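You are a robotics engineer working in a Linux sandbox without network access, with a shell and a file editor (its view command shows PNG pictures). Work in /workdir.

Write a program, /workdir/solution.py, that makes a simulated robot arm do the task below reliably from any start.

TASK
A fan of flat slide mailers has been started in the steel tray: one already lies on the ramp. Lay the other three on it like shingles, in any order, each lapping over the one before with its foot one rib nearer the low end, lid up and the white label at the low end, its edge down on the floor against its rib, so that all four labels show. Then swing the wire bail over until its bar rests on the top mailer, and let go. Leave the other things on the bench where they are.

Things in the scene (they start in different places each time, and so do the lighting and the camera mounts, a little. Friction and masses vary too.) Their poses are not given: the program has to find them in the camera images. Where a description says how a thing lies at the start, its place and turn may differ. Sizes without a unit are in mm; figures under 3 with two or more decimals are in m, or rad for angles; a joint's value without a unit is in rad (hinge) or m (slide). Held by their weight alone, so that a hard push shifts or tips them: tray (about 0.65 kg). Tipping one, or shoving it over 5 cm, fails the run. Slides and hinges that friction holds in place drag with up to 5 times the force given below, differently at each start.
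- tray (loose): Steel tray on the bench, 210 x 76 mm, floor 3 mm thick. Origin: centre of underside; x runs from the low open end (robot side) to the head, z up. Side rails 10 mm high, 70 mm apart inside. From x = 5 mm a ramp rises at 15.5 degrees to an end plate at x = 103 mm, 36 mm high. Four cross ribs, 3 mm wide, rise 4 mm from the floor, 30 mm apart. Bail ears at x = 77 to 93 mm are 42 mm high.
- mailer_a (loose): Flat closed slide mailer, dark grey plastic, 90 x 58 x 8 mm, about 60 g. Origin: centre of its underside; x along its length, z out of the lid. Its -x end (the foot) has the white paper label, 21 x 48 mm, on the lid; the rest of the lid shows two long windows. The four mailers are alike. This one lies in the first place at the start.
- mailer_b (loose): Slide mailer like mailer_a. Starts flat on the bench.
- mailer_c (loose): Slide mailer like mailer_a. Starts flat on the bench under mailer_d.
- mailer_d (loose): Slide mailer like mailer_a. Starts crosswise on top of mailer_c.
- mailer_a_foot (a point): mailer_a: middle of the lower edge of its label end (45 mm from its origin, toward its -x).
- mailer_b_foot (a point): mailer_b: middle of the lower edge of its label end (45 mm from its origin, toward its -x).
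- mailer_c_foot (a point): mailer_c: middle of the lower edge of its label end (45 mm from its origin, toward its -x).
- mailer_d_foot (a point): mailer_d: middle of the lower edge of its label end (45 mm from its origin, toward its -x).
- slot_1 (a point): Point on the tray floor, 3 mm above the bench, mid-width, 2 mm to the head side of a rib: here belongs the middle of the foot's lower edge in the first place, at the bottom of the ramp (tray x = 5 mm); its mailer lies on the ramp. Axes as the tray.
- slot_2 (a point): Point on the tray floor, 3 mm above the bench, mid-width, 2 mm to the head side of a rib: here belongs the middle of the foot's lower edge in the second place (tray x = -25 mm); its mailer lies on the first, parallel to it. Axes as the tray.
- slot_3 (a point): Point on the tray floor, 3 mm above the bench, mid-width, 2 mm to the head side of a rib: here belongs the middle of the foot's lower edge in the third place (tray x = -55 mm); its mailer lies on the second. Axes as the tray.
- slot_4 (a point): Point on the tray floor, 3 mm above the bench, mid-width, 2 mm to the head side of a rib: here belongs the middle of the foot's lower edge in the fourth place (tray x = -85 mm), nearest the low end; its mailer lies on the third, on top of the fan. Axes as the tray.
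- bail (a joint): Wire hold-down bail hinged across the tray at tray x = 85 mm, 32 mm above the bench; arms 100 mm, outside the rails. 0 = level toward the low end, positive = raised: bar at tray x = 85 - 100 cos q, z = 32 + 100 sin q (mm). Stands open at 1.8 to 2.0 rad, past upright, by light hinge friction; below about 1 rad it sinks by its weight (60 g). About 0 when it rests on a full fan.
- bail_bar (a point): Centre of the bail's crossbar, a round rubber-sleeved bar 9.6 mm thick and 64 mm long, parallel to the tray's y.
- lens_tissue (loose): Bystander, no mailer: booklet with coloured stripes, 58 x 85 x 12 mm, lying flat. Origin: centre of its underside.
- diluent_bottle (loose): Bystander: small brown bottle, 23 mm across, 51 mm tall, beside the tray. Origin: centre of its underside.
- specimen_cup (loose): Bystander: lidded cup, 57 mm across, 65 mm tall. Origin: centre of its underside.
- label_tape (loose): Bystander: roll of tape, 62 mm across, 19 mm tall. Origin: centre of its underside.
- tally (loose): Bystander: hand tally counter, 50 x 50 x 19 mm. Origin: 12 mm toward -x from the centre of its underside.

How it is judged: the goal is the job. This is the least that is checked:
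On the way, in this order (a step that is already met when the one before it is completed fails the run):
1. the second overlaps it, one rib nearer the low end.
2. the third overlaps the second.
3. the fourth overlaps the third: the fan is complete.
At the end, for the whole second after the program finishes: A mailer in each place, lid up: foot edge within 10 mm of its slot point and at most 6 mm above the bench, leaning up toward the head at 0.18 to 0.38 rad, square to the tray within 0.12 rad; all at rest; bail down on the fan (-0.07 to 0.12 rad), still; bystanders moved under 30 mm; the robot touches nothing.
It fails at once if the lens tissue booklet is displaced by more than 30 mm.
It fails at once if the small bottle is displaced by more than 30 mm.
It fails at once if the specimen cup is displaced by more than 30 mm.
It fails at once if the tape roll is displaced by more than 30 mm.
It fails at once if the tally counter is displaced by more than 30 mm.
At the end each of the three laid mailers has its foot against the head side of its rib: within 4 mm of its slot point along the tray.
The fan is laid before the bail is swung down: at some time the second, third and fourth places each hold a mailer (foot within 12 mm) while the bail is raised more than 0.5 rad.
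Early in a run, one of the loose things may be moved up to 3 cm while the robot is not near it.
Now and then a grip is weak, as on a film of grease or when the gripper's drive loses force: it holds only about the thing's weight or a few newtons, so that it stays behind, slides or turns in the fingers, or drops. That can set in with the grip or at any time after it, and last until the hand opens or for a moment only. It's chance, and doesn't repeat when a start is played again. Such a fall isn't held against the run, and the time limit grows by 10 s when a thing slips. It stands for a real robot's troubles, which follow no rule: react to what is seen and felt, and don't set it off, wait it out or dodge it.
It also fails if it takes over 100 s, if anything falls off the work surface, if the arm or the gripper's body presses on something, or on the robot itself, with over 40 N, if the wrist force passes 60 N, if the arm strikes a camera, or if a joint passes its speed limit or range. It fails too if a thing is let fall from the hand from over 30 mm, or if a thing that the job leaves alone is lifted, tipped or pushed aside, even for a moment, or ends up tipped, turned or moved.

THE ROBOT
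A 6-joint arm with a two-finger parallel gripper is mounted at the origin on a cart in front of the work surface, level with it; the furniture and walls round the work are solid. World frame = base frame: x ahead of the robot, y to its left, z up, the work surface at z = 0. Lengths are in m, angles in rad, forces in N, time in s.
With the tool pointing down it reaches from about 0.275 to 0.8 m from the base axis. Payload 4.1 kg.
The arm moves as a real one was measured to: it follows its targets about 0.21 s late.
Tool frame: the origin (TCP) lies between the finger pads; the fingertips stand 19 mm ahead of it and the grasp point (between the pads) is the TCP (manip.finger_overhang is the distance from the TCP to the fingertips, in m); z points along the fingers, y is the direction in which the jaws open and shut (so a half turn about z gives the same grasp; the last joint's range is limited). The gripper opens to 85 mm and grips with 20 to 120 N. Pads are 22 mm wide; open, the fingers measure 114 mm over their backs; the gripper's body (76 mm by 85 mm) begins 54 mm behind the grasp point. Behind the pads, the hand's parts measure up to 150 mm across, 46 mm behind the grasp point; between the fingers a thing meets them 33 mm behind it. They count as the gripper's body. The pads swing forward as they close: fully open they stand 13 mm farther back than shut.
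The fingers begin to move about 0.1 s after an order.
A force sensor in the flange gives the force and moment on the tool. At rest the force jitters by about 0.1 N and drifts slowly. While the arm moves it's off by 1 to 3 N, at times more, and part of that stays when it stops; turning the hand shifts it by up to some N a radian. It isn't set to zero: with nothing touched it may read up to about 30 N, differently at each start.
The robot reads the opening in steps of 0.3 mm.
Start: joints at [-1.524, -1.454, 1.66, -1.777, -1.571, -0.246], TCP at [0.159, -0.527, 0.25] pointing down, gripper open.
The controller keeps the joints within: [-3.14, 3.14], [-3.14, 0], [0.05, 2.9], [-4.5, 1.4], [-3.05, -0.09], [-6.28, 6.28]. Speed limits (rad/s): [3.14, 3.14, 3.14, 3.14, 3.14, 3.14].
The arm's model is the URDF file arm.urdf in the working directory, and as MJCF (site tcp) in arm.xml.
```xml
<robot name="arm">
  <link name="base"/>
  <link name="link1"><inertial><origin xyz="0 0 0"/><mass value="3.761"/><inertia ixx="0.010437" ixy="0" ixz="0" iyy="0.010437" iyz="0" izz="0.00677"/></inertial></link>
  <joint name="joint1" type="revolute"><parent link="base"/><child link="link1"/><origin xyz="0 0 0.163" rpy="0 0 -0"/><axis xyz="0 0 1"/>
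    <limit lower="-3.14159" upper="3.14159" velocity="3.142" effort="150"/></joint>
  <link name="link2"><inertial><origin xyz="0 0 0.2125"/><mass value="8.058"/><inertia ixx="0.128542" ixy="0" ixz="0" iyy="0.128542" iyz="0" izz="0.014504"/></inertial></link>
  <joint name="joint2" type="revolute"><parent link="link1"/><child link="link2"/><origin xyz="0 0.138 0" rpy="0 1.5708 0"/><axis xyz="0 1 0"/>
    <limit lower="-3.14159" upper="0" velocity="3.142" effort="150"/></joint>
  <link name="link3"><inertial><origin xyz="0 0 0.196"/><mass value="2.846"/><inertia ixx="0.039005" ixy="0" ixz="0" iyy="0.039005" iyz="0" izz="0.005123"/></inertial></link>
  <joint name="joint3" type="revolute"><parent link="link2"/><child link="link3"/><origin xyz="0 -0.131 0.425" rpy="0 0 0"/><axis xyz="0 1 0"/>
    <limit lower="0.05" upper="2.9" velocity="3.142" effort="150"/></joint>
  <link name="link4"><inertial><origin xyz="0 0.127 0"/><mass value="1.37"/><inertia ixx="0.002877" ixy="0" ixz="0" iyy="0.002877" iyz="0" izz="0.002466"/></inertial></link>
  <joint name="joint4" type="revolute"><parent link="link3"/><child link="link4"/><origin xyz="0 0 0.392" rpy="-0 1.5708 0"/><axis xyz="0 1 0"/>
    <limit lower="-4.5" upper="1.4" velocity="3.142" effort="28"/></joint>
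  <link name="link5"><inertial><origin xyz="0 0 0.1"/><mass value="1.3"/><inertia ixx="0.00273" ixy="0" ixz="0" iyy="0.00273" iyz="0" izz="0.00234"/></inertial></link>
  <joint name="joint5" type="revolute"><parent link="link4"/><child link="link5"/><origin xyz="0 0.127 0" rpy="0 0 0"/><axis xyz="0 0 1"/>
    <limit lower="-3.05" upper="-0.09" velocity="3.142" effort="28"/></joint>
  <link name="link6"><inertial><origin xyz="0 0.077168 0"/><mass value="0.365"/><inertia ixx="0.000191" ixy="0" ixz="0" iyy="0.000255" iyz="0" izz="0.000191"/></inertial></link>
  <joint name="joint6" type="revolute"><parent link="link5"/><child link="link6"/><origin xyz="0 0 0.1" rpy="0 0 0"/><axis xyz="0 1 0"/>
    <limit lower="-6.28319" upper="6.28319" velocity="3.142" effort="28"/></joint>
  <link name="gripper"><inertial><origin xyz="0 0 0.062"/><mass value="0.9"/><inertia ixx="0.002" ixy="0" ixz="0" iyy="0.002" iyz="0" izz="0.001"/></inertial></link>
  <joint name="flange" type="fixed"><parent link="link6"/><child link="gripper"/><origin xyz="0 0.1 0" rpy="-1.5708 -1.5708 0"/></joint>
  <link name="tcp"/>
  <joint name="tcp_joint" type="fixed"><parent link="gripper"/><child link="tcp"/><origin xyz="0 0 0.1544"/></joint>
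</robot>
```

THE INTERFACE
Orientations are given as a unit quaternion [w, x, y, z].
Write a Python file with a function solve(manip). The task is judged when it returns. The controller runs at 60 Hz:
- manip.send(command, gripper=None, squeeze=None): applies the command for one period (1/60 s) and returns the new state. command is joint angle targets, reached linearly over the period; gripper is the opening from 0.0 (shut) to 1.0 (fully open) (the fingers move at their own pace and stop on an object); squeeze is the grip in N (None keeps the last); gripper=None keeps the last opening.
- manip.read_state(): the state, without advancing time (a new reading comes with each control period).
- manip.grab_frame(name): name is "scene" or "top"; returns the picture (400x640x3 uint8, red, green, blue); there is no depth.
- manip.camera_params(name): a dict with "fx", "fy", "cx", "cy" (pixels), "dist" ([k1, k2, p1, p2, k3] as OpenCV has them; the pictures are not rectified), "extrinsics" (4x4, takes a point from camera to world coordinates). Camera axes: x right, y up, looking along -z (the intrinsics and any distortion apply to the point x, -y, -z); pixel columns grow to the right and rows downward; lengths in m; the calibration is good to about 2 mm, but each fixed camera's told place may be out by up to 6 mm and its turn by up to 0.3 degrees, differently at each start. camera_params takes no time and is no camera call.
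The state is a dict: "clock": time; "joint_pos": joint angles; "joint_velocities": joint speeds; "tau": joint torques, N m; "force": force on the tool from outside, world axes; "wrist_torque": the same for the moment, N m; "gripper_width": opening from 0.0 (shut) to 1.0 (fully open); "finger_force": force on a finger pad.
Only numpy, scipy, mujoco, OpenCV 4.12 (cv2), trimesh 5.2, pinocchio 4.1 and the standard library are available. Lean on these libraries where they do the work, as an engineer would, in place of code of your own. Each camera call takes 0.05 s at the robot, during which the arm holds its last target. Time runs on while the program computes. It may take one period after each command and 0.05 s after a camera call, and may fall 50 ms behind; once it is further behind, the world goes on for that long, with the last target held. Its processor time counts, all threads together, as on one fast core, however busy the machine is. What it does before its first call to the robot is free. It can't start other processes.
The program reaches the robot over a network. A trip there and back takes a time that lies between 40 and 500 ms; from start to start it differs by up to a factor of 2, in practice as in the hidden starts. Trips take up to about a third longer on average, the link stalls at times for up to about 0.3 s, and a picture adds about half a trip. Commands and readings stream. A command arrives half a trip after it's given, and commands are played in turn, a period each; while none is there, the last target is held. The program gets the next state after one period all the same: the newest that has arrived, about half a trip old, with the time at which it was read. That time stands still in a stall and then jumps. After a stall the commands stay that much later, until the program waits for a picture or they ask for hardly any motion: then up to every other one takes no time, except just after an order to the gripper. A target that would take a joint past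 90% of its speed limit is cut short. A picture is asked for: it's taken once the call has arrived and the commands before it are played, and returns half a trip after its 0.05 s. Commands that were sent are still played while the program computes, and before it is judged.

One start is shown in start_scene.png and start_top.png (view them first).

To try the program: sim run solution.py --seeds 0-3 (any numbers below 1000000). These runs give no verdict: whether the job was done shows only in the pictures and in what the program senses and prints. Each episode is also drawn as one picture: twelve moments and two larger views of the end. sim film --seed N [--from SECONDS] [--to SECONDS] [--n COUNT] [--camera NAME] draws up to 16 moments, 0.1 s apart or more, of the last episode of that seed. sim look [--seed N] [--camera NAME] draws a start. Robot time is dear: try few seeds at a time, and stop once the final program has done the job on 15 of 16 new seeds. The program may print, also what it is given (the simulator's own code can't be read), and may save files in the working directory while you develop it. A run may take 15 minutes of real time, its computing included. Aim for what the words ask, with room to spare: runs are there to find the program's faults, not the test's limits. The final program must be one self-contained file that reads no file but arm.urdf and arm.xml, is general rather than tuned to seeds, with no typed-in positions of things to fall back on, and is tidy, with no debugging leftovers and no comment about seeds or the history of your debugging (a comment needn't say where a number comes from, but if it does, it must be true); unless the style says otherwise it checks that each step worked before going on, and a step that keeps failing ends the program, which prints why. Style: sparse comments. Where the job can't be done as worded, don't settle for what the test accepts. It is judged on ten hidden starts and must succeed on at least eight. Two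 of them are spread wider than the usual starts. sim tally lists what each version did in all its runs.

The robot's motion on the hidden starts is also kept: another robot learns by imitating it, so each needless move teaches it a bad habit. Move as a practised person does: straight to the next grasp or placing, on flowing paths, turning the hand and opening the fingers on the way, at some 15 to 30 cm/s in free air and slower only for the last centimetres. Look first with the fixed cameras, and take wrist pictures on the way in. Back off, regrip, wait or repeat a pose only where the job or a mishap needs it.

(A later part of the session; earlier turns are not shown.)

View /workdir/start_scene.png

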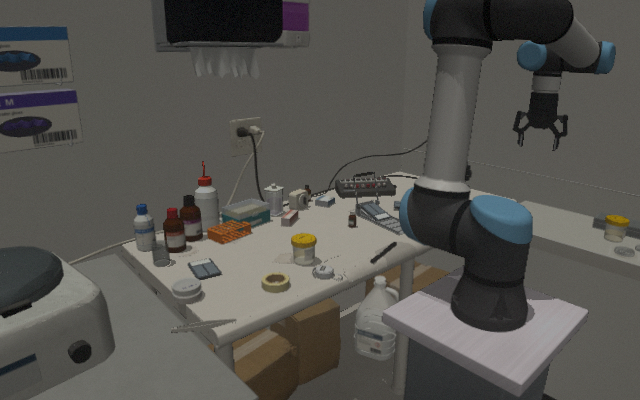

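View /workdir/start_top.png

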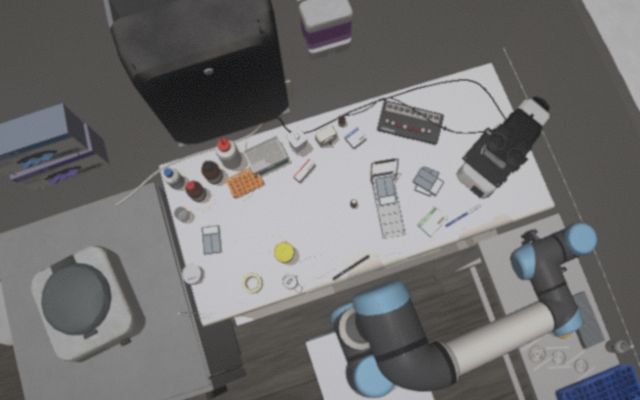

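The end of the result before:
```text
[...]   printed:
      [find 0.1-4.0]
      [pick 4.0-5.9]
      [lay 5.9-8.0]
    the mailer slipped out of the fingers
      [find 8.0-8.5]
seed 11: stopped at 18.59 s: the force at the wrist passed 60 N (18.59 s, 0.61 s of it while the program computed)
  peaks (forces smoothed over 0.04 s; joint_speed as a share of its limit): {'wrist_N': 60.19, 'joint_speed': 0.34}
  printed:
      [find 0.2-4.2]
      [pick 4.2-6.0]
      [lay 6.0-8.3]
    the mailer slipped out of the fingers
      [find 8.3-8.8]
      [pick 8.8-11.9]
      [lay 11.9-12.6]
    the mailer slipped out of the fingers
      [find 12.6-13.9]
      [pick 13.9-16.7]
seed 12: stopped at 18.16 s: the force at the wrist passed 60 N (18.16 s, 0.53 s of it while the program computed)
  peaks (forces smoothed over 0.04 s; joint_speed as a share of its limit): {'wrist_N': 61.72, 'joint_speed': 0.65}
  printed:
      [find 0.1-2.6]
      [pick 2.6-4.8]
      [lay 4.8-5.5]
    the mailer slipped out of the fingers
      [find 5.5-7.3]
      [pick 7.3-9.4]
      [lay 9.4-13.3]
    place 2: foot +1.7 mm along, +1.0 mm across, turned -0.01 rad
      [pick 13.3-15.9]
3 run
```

```bash
cd /workdir && cat part3.py part4.py; cat inject.py wrap.py
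```

```bash
cd /workdir && cat part1.py part2.py
```

```text
# ---------------------------------------------------------------- the arm
# A hand pose is (x, y, z, tilt about x, tilt about y, yaw): the hand is turned, then tilted.

def hand_frame(pose):
    T = frame(*pose[:3], pose[5])
    T[:3, :3] = Rotation.from_rotvec([pose[3], pose[4], 0]).as_matrix() @ T[:3, :3]
    return T


def hand_pose(T, yaw_near, period=2 * np.pi):
    axis = np.cross((0, 0, 1), T[:3, 2])
    tilt = axis * np.arccos(np.clip(T[2, 2], -1, 1)) / (np.linalg.norm(axis) + 1e-12)
    yaw = heading(Rotation.from_rotvec(-tilt).as_matrix() @ T[:3, :3])
    return np.array([*T[:3, 3], *tilt[:2], yaw_near + wrap(yaw - yaw_near, period)])


def inverse(pose, q, rounds=2):
    T, J = hand_frame(pose), np.zeros((6, 6))
    for _ in range(rounds):
        link_frames(q)
        mujoco.mj_comPos(MODEL, DATA)
        mujoco.mj_jacSite(MODEL, DATA, J[:3], J[3:], 0)
        turn = Rotation.from_matrix(T[:3, :3] @ DOWN @ DATA.site_xmat[0].reshape(3, 3).T).as_rotvec()
        change = J.T @ np.linalg.solve(J @ J.T + 1e-6 * np.eye(6), np.r_[T[:3, 3] - DATA.site_xpos[0], turn])
        q = q + change / max(1.0, 2 * abs(change).max())
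    return q


def forward(q):
    return link_frames(q)[7] @ frame(z=0.1544, roll=np.pi)


def ease(t, start, duration):
    """Minimum-jerk progress from 0 to 1."""
    s = np.clip((t - start) / duration, 0, 1)
    return s ** 3 * (10 - 15 * s + 6 * s * s)


def cruise(t, start, duration, ramp=0.4):
    """Progress from 0 to 1 at an even speed between two smooth ramps."""
    ramp = min(ramp, duration / 2)

    def run_up(s):
        r = np.clip(s / ramp, 0, 1)
        return ramp * (r ** 3 - r ** 4 / 2) + np.maximum(s - ramp, 0)

    return (run_up(t - start) - run_up(t - start - duration + ramp)) / (duration - ramp)


def ticks(duration):
    return np.arange(1, int(np.ceil(duration * RATE)) + 1)[:, None] / RATE


def curve(a, bend, b, s):
    return (1 - s) ** 2 * a + 2 * s * (1 - s) * bend + s ** 2 * b


class Arm:
    SPEED, TURN_RATE, SQUEEZE = 0.30, 1.9, 20.0

    def __init__(self, manip):
        self.manip, self.state = manip, manip.read_state()
        self.q = np.array(self.state["joint_pos"], float)
        self.pose = hand_pose(forward(self.q), 0.0)
        self.opening, self.recent = FULL_OPEN, []

    @property
    def width(self):
        return self.state["gripper_width"] * FULL_OPEN

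    def step(self, pose):
        self.pose, self.q = pose, inverse(pose, self.q)
        self.state = self.manip.send(self.q, self.opening / FULL_OPEN, self.SQUEEZE)
        self.recent = self.recent[-4 * RATE:] + [self.state]

    def wait(self, duration, until=None):
        for _ in ticks(duration):
            if until and until():
                return True
            self.step(self.pose)
        return False

    def settle(self):
        """Wait until the readings show the hand at its target, or held just short of it."""
        self.wait(1.2, lambda: np.linalg.norm(forward(self.state["joint_pos"])[:3, 3] - self.pose[:3]) < 0.0004)

    def force(self):
        return np.mean([s["force"] for s in self.recent[-6:]], 0)

    def force_where(self, test):
        """The usual force of late while the TCP's position passed the test."""
        forces = [s["force"] for s in self.recent[-2 * RATE:] if test(forward(s["joint_pos"])[:3, 3])]
        return np.median(forces[-15:], 0) if forces else self.force()

    def nudge(self, shift):
        self.follow(self.pose + np.r_[shift, 0, 0, 0] * ease(ticks(0.2), 0, 0.2))
        self.settle()

    def lost_grip(self):
        return self.width < WIDTH - 0.003

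    def first_empty(self):
        """The reading at which the fingers last closed on nothing."""
        held = [i for i, s in enumerate(self.recent) if s["gripper_width"] * FULL_OPEN >= WIDTH - 0.003]
        return self.recent[held[-1] if held else 0]

    def follow(self, poses, opening=None, after=0.3, alarm=None):
        """Play the poses, setting the opening on the way. On an alarm, brake and return False."""
        for i, pose in enumerate(poses):
            if opening is not None and i >= after * RATE:
                self.opening = opening
            self.step(pose)
            if alarm and alarm():
                for at in i + np.cumsum(np.linspace(1, 0, 15)):
                    self.step(np.array([np.interp(at, np.arange(len(poses)), column) for column in poses.T]))
                return False
        return True

    def route(self, goal, height, bend):
        """Rise to the height, cross and come down on the goal, as one flowing move."""
        start = self.pose
        line = curve(start[:2], bend, goal[:2], np.linspace(0, 1, 30)[:, None])
        along = np.r_[0, np.cumsum(np.linalg.norm(np.diff(line, axis=0), axis=1) + 1e-9)]
        high, low = max(start[2], height), max(goal[2], height)
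        rise, fall = (0.3 + 3.5 * dz if dz > 0.001 else 0.0 for dz in (high - start[2], low - goal[2]))
        turn = goal[5] - start[5] - np.arctan2(goal[1], goal[0]) + np.arctan2(start[1], start[0])
        crossing = 0.4 + max(np.hypot(along[-1], high - low) / self.SPEED, abs(turn) / self.TURN_RATE, 0.1)
        end = 0.5 * rise + crossing + 0.45 * fall
        t = ticks(end)
        s = cruise(t, 0.5 * rise, crossing)
        poses = start + s * (goal - start)
        poses[:, :2] = np.column_stack([np.interp(s * along[-1], along, column) for column in line.T])
        poses[:, 2:3] = (start[2] + (high - start[2]) * ease(t, 0, rise + 1e-9) + (low - high) * s
                         + (goal[2] - low) * ease(t, end - fall - 1e-9, fall + 1e-9))
        poses[-1] = goal
        return poses


# ---------------------------------------------------------------- the job

class Job:
    TIP_GAP = 0.001
    WIDE, NARROW, GRIP, LET_GO, CAGE = 0.080, 0.070, 0.053, 0.068, 0.019
    MISHAPS = 6

    def __init__(self, manip):
        self.manip, self.arm = manip, Arm(manip)
        self.camera = Camera(manip.camera_params("top"))
        self.bench = self.redo = None
        self.unchecked, self.felt_rib, self.mishaps = False, False, 0
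        self.bench = Bench(self.look())

    def mishap(self, what):
        print(what)
        self.mishaps += 1
        if self.mishaps > self.MISHAPS:
            raise Failure(f"too many mishaps, the last: {what}")

    # -- looking

    def look(self):
        """Take a picture, which also improves the calibration."""
        rgb, old = self.manip.grab_frame("top"), copy.copy(self.camera)
        self.arm.state = self.manip.read_state()
        shot = Shot(self.camera, rgb, self.arm.state)
        shot.mark_caps()
        if self.bench:
            self.bench.follow_calibration(old, self.camera)
        return shot

    def sees(self, pose, T):
        return self.camera.share_seen(self.camera.unblocked(inverse(pose, self.arm.q, 10), FULL_OPEN), T)

    def look_at(self, T, toward=None):
        """Take a picture that shows T, from the spot that adds least to the way to `toward`."""
        here = self.arm.pose
        toward = here if toward is None else toward

        def leg(spot, other):
            return np.linalg.norm(spot[:2] - other[:2])

        if here[2] < 0.06 or here[0] < Bench.LOW[0] or self.sees(here, T) < 0.95:
            spots = [np.array([T[0, 3] + r * np.cos(a), T[1, 3] + r * np.sin(a), 0.11, 0, 0, 0])
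                     for r in np.arange(0.09, 0.3, 0.03) for a in np.arange(24) * np.pi / 12]
            hinge = apply(self.bench.tray, HINGE)
            spots = [p for p in spots if 0.34 < np.hypot(*p[:2]) < (0.5 if p[1] < -0.25 else 0.62)
                     and 0.2 < p[0] < 0.56 and (leg(p, hinge) > 0.12 or self.bench.bail < 0.5)]
            for spot in sorted(spots, key=lambda p: leg(p, here) + 1.3 * leg(p, toward)):
                spot[5] = here[5] + (toward[5] - here[5]) * leg(spot, here) / (leg(spot, here) + leg(spot, toward))
                if self.sees(spot, T) > 0.95:
                    self.arm.follow(self.plan(spot), self.WIDE)
                    break
        self.arm.wait(0.3)
        return self.look()

    def find(self, mailer, reach=0.04):
        """Get a fresh sighting of a mailer on the way to it."""
        shot = self.look_at(mailer.T, self.grip_for(mailer)[0])
        if self.bench.track(mailer, shot, reach) or self.bench.track(mailer, shot, 1.0):
            return
        for side in (0.2, -0.2, 0.0):
            if self.bench.track(mailer, self.look_at(frame(0.5, side)), 1.0):
                return
        raise Failure("a mailer is out of sight or lies lid down")

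    def review_fan(self, shot):
        """Update the tray from a picture. False if the mailer laid last has to be laid again."""
        bench, k = self.bench, len(self.bench.fan) - 1
        if not self.unchecked:
            tray, match = bench.fit_tray(shot, bench.tray, (0.003, 0.003, 0.02))
            if k == 0 and (match < 0.6 or distance(tray, bench.tray) > 0.003):
                bench.find_tray(shot, bench.fan_top()[:2, 3] - 0.05, bench.fan_top()[:2, 3] + 0.05)
            elif match > 0.6:
                bench.tray = tray
            return True
        self.unchecked, tray = False, bench.tray
        seen = bench.measure_fan(shot)
        last = Mailer(bench.tray @ bench.fan.pop())
        if not seen:
            bench.tray, last.T = tray, tray @ slot_frame(k)
            seen = bench.track(last, shot, 0.07)
        if seen:
            along, across, turn = bench.off_slot(last.T, k)
            print(f"place {k + 1}: foot {1000 * along:+.1f} mm along, {1000 * across:+.1f} mm across, "
                  f"turned {turn:+.2f} rad")
        good = bench.in_slot(last.T, k, 0.004 if self.felt_rib else 0.0025) if seen else self.felt_rib
        if good:
            bench.add_to_fan(last.T, self.felt_rib)
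            return True
        self.mishap(f"the mailer is not in place {k + 1}")
        last.fallen, self.redo = True, last
        last.shot = shot if seen else None
        bench.loose.append(last)
        return False

    # -- moving mailers

    def plan(self, goal):
        """A route that keeps near the base while it swings in, and clear of the bail and clutter."""
        bench, start, end = self.bench, self.arm.pose[:2], goal[:2]
        middle = (start + end) / 2
        if start[0] < 0.2:
            middle = end * min(1.0, 0.42 / np.linalg.norm(end))
        posts = apply(bench.tray, grid(np.linspace(HINGE[0], 0.13, 3), np.linspace(-0.045, 0.045, 5))).reshape(-1, 3)
        for pull in np.arange(0, 0.2, 0.02):
            bend = middle - pull * bench.tray[:2, 0]
            line = curve(start, bend, end, np.linspace(0, 1, 20)[:, None])
            room = np.linalg.norm(line[:, None] - posts[:, :2], axis=-1).min(1)
            if bench.bail < 0.5 or room.min() >= min(0.085, room[0] - 0.002, room[-1] - 0.002):
                break
        cluttered = (np.linalg.norm(line[:, None] - bench.clutter, axis=-1) < 0.075).any()
        by_bail = max(room[0], room[-1]) < 0.11
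        return self.arm.route(goal, 0.105 if cluttered or by_bail else 0.075, bend)

    def finger_lift(self, T, solids):
        """How much higher than T the hand must stay for its fingertips to clear the solids."""
        lift = 0.0
        for opening in np.linspace(WIDTH, self.WIDE, 6):
            across = opening / 2 + np.array([0.0005, 0.003, 0.0055, 0.008])
            tips = apply(T, grid(np.linspace(-0.012, 0.012, 13), np.r_[across, -across], -tip_ahead(opening)))
            lift = max(lift, (surface(solids, tips) + 0.0008 - tips[..., 2]).max())
        return lift

    def grip_for(self, mailer):
        """The hand pose that takes a mailer by its long sides, and the turn from there to the tray."""
        T = mailer.T @ frame(z=tip_ahead(WIDTH) + self.TIP_GAP)
        T = T @ frame(z=self.finger_lift(T, self.bench.solids(T, mailer)))
        turn = wrap(heading(self.bench.tray) - heading(T))
        poses = [hand_pose(T, heading(T) + n * np.pi, np.pi) for n in range(-3, 4)]
        poses = [p for p in poses if max(abs(p[5] + 0.3), abs(p[5] + turn + 0.3)) < 4.8]
        return min(poses, key=lambda p: abs(p[5] - self.arm.pose[5])), turn

    def pick(self, mailer):
        """Close on a mailer, checking the fan meanwhile. Returns its frame in the hand and the turn."""
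        arm, bench = self.arm, self.bench
        pose, turn = self.grip_for(mailer)
        arm.follow(self.plan(pose), self.NARROW if bench.crowded(mailer) else self.WIDE)
        arm.wait(0.3)
        if mailer.fallen and not self.close_gently():
            return self.missed(mailer)
        arm.opening = self.GRIP
        arm.wait(0.1)
        shot, fan_good = self.look(), True
        if shot.shows(bench.fan_top()) > 0.6 and not bench.near_tray(mailer.T[:3, 3], 0.03):
            fan_good = self.review_fan(shot)
        if not fan_good:
            arm.opening, mailer.shot = self.LET_GO, None
            arm.wait(0.2)
            return None
        if not self.grip_holds():
            return self.missed(mailer)
        bench.loose.remove(mailer)
        held = np.linalg.inv(hand_frame(pose)) @ mailer.T
        return frame(held[0, 3], 0, held[2, 3], np.pi * round(heading(held) / np.pi)), turn

    def grip_holds(self):
        """Whether the fingers have a mailer between them; a grip that feels weak is taken anew."""
        arm = self.arm
        for _ in range(2):
            arm.wait(1.2, lambda: arm.width < WIDTH + 0.002)
            firm = arm.wait(0.25, lambda: arm.lost_grip() or arm.state["finger_force"] > 12)
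            if firm or abs(arm.width - WIDTH) > 0.002:
                return abs(arm.width - WIDTH) < 0.002
            print("the grip feels weak")
            arm.opening = self.LET_GO
            arm.wait(1.0, lambda: arm.width > self.LET_GO - 0.004)
            arm.opening = self.GRIP
        return arm.wait(1.2, lambda: arm.width < WIDTH + 0.002)

    def close_gently(self):
        """The pads advance as they close: stop if they meet something that a fallen mailer lies by."""
        arm = self.arm
        arm.settle()
        free = arm.force()[2]
        while arm.opening > WIDTH + 0.002:
            arm.opening -= 0.025 / RATE
            arm.step(arm.pose)
            if arm.state["force"][2] - free > 10:
                return False
        return True

    def missed(self, mailer):
        self.arm.opening = self.WIDE
        self.arm.wait(0.2)
        mailer.shot, mailer.fallen, self.redo = None, True, mailer
        self.mishap("the grip missed")

    def lay(self, held, turn):
        """Carry the mailer over and slide it down the fan to its rib. False if it fell."""
        arm, bench, k = self.arm, self.bench, len(self.bench.fan)
        slot, forth = bench.tray @ slot_frame(k), -bench.tray[:3, 0]
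        near, seated = (hand_pose(slot @ frame(up_slope, 0, 0.0007) @ np.linalg.inv(held), arm.pose[5] + turn)
                        for up_slope in (0.009, 0.0))
        path = np.vstack([self.plan(near), np.tile(near, (len(ticks(0.55)), 1))])
        t = np.arange(1 - len(path), 1)[:, None] / RATE
        path += (seated - near) * ease(t, -0.65, 0.55) + np.r_[0.0015 * forth, 0, 0, 0] * ease(t, -0.45, 0.45)
        if not arm.follow(path, alarm=arm.lost_grip):
            return False
        self.felt_rib, smooth = self.feel_for_rib(forth, slot[:3, 2])
        if arm.lost_grip():
            return False
        bench.add_to_fan(hand_frame(arm.pose) @ held, self.felt_rib)
        self.unchecked, arm.opening = True, self.LET_GO
        arm.wait(0.1 if bench.loose and smooth else 0.2)
        if not smooth:
            shot = self.look_at(bench.fan_top())
            self.review_fan(shot)
        elif bench.loose:
            shot = self.look()
        for mailer in bench.on_top():
            if mailer is not self.redo:
                mailer.shot = None
                if shot.shows(mailer.T) > 0.85:
                    bench.track(mailer, shot)
        return True

    def feel_for_rib(self, forth, normal):
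        """Edge on until the rib pushes back. Returns whether it did, and whether all went smoothly.

        A mailer that has sagged in the fingers meets the fan early; then the hand eases off first.
        """
        arm, end, smooth = self.arm, self.arm.pose[:3], True
        arm.settle()
        aloft = arm.force_where(lambda p: p[2] > end[2] + 0.012)
        sliding = arm.force_where(lambda p: (end - p) @ forth > 0.0055)
        for tries in range(10):
            if arm.lost_grip():
                break
            if (arm.force() - aloft) @ normal > 4:
                arm.nudge(0.0007 * normal - 0.001 * forth)
                sliding, smooth = arm.force(), False
            elif (sliding - arm.force()) @ forth > 0.7:
                return True, smooth and tries < 3
            else:
                arm.nudge(0.0015 * forth)
        return False, False

    def lay_fan(self):
        bench = self.bench
        while bench.loose:
            mailer, self.redo = self.redo or min(bench.on_top(), key=lambda m: m.shot is None), None
            if mailer.shot is None:
                self.find(mailer)
            grip = self.pick(mailer)
            if grip and not self.lay(*grip):
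                self.mishap("the mailer slipped out of the fingers")
                where = forward(self.arm.first_empty()["joint_pos"]) @ grip[0]
                if distance(where, mailer.T) > 0.02 or where[2, 3] > 0.04:
                    mailer.T, mailer.under, mailer.fallen = frame(*where[:2, 3], 0, heading(where)), None, True
                mailer.shot, self.redo, self.arm.opening = None, mailer, self.LET_GO
                bench.loose.append(mailer)
                self.find(mailer, 0.1)

    # -- the bail
    # Its rubber bar won't turn in closed pads, so it is led loosely between parted fingers.

    def cage_pose(self, angle, lean, depth, aside=0.0):
        """The hand astride the bar, with the fingertips `depth` past the bar's centre."""
        T = self.bench.tray @ frame(*bail_frame(angle)[:3, 3], pitch=lean)
        return hand_pose(T @ frame(aside, 0, tip_ahead(self.CAGE) - depth, np.pi / 2), self.arm.pose[5], np.pi)

    def straddle_bar(self):
        """Come down astride the raised bar. Returns how far the hand leans to reach it."""
        arm, angle = self.arm, self.bench.bail
        lean = np.clip((np.hypot(*(self.bench.tray @ bail_frame(angle))[:2, 3]) - 0.72) / 0.27, 0, LEAN)
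        start, over, goal = arm.pose, self.cage_pose(angle, lean, -0.022), self.cage_pose(angle, lean, 0.016)
        t = ticks(1.7)
        path = start + (over - start) * cruise(t, 0.25, 1.1) + (goal - over) * ease(t, 1.2, 0.5)
        path[:, 2:3] = start[2] + (over[2] - start[2]) * ease(t, 0, 0.95) + (goal[2] - over[2]) * ease(t, 1.2, 0.5)
        arm.follow(path, 0.040)
        arm.wait(0.3)
        return lean

    def leave_bar(self, lean):
        arm, t = self.arm, ticks(1.1)
        start, over = arm.pose, self.cage_pose(self.bench.bail, lean, -0.025)
        back = np.r_[-0.11 * self.bench.tray[:3, 0], 0, 0, 0]
        arm.follow(start + (over - start) * ease(t, 0, 0.45) + back * ease(t, 0.35, 0.75))

    def swing(self, lean):
        """Lead the bar over to the top mailer. It stays between the fingers if it sinks by itself."""
        arm, start, t = self.arm, self.bench.bail, ticks(2.0)
        s = cruise(t[:, 0], 0, 2.0, 0.6)
        angles = start + (BAIL_REST - start) * s
        depths = np.interp(angles, (BAIL_REST, 0.35, 1.2), (BAR_RADIUS - 0.0025, 0.013, 0.016))
        asides = np.interp(angles, (0.5, 1.1), (self.CAGE / 2 - BAR_RADIUS - 0.0005, 0))
        leans = lean + (LEAN - lean) * np.minimum(1.3 * s, 1)
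        path = np.array([self.cage_pose(*p) for p in zip(angles, leans, depths, asides)])
        arm.opening = self.CAGE
        arm.follow(path + (arm.pose - path[0]) * (1 - ease(t, 0, 0.5)))
        arm.wait(0.1)
        arm.opening, self.bench.bail = 0.030, BAIL_REST
        arm.wait(0.1)

    def press_home(self):
        """A stiff hinge leaves the bar a little high: press it on to the fan with the shut fingertips."""
        arm, t = self.arm, ticks(1.25)
        start, goal = arm.pose, self.cage_pose(BAIL_REST, 0.0, 0.0006 - BAR_RADIUS)
        over = goal + (0, 0, 0.033, 0, 0, 0)
        path = start + (over - start) * ease(t, 0, 0.65) + (goal - over) * ease(t, 0.6, 0.65)
        arm.follow(path, 0.002, after=0.6)
        free, felt = arm.force()[2], False
        for _ in range(3):
            felt = arm.wait(1.1, lambda: arm.force()[2] - free > 4)
            if felt:
                break
            arm.step(arm.pose - (0, 0, 0.0005, 0, 0, 0))
        arm.follow(arm.pose + (0, 0, 0.07, 0, 0, 0) * ease(ticks(0.55), 0, 0.55))
        return felt

    def bail_down(self):
        """Press until the bar is felt resting on the fan. False if it turns out to be still up."""
        bench = self.bench
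        while not self.press_home():
            self.mishap("the bar was not felt resting on the fan")
            shot = self.look_at(bench.fan_top())
            bench.tray, _ = bench.fit_tray(shot, bench.tray, (0.005, 0.005, 0.03))
            if bench.find_bail(shot, np.arange(-0.05, 0.35, 0.05)):
                continue
            if bench.find_bail(shot, np.arange(1.6, 2.11, 0.025)):
                return False
            raise Failure("the bail is neither down on the fan nor standing open")
        return True

    def run(self):
        while True:
            self.lay_fan()
            lean = self.straddle_bar()
            if not self.review_fan(self.look()):
                self.leave_bar(lean)
                continue
            self.swing(lean)
            if self.bail_down():
                print("The fan is laid and the bail is down.")
                return


def solve(manip):
    try:
        Job(manip).run()
    except Failure as reason:
        print("Stopped:", reason)

_lay=Job.lay;_n=[0]
def _hook(self,held,turn):
    kind,val=PLAN.get(_n[0],(None,0));_n[0]+=1;arm=self.arm
    if kind=='shift': held=held@frame(*val)
    if kind=='drop':
        slot=self.bench.tray@slot_frame(len(self.bench.fan));step=arm.step;left=[None];send=arm.manip.send
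        def s2(q,g=None,f=None):
            if left[0] is None and np.linalg.norm(arm.pose[:3]-slot[:3,3])<val:left[0]=10
            if left[0]:left[0]-=1;r=dict(send(q,.8,f));return r
            return send(q,g,f)
        arm.manip.send=s2
        try:return _lay(self,held,turn)
        finally:arm.manip.send=send
    return _lay(self,held,turn)
Job.lay=_hook

import pickle, traceback
_solve = solve
class _Log:
    def __init__(s, m): s.m=m; s.log=[]; s.pics=[]; s.ev=[]
    def send(s,q,g=None,f=None):
        r=s.m.send(q,g,f); s.log.append((np.array(q),g,r)); return r
    def read_state(s): return s.m.read_state()
    def camera_params(s,n): return s.m.camera_params(n)
    def grab_frame(s,n):
        r=s.m.grab_frame(n); s.pics.append((n,r,s.m.read_state(),len(s.log))); return r
def solve(manip):
    L=_Log(manip)
    import copy
    def hook(name):
        f=getattr(Job,name)
        def g(self,*a,**k):
            t=self.arm.state['clock'];i=len(L.log);r=f(self,*a,**k)
            L.ev.append(dict(name=name,i0=i,i1=len(L.log),npic=len(L.pics),tray=self.bench.tray.copy(),bail=self.bench.bail,fan=copy.deepcopy(self.bench.fan),loose=[m.T.copy() for m in self.bench.loose],r=r if name in('held_as',) else None))
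            if name in ('pick','lay','find','close_bail','swing','press_home'): print('  [%s %.1f-%.1f]'%(name,t,self.arm.state['clock']))
            return r
        setattr(Job,name,g)
    for n in ('pick','lay','find','straddle_bar','held_as','review_fan','swing','press_home'):
        if hasattr(Job,n):hook(n)
    try:
        _solve(L)
        for _ in range(30): manip.send(L.log[-1][0])
        L.grab_frame('scene');L.grab_frame('top')
    except Exception: traceback.print_exc(); print(traceback.format_exc()[-900:])
    finally:
        d={n:manip.camera_params(n) for n in('top','scene')};d.update(log=L.log,pics=L.pics,ev=L.ev)
        k=int(abs(d["top"]["extrinsics"][0][3])*1e6);print('log',k);pickle.dump(d,open('data/r_%d.pkl'%k,'wb'))
```

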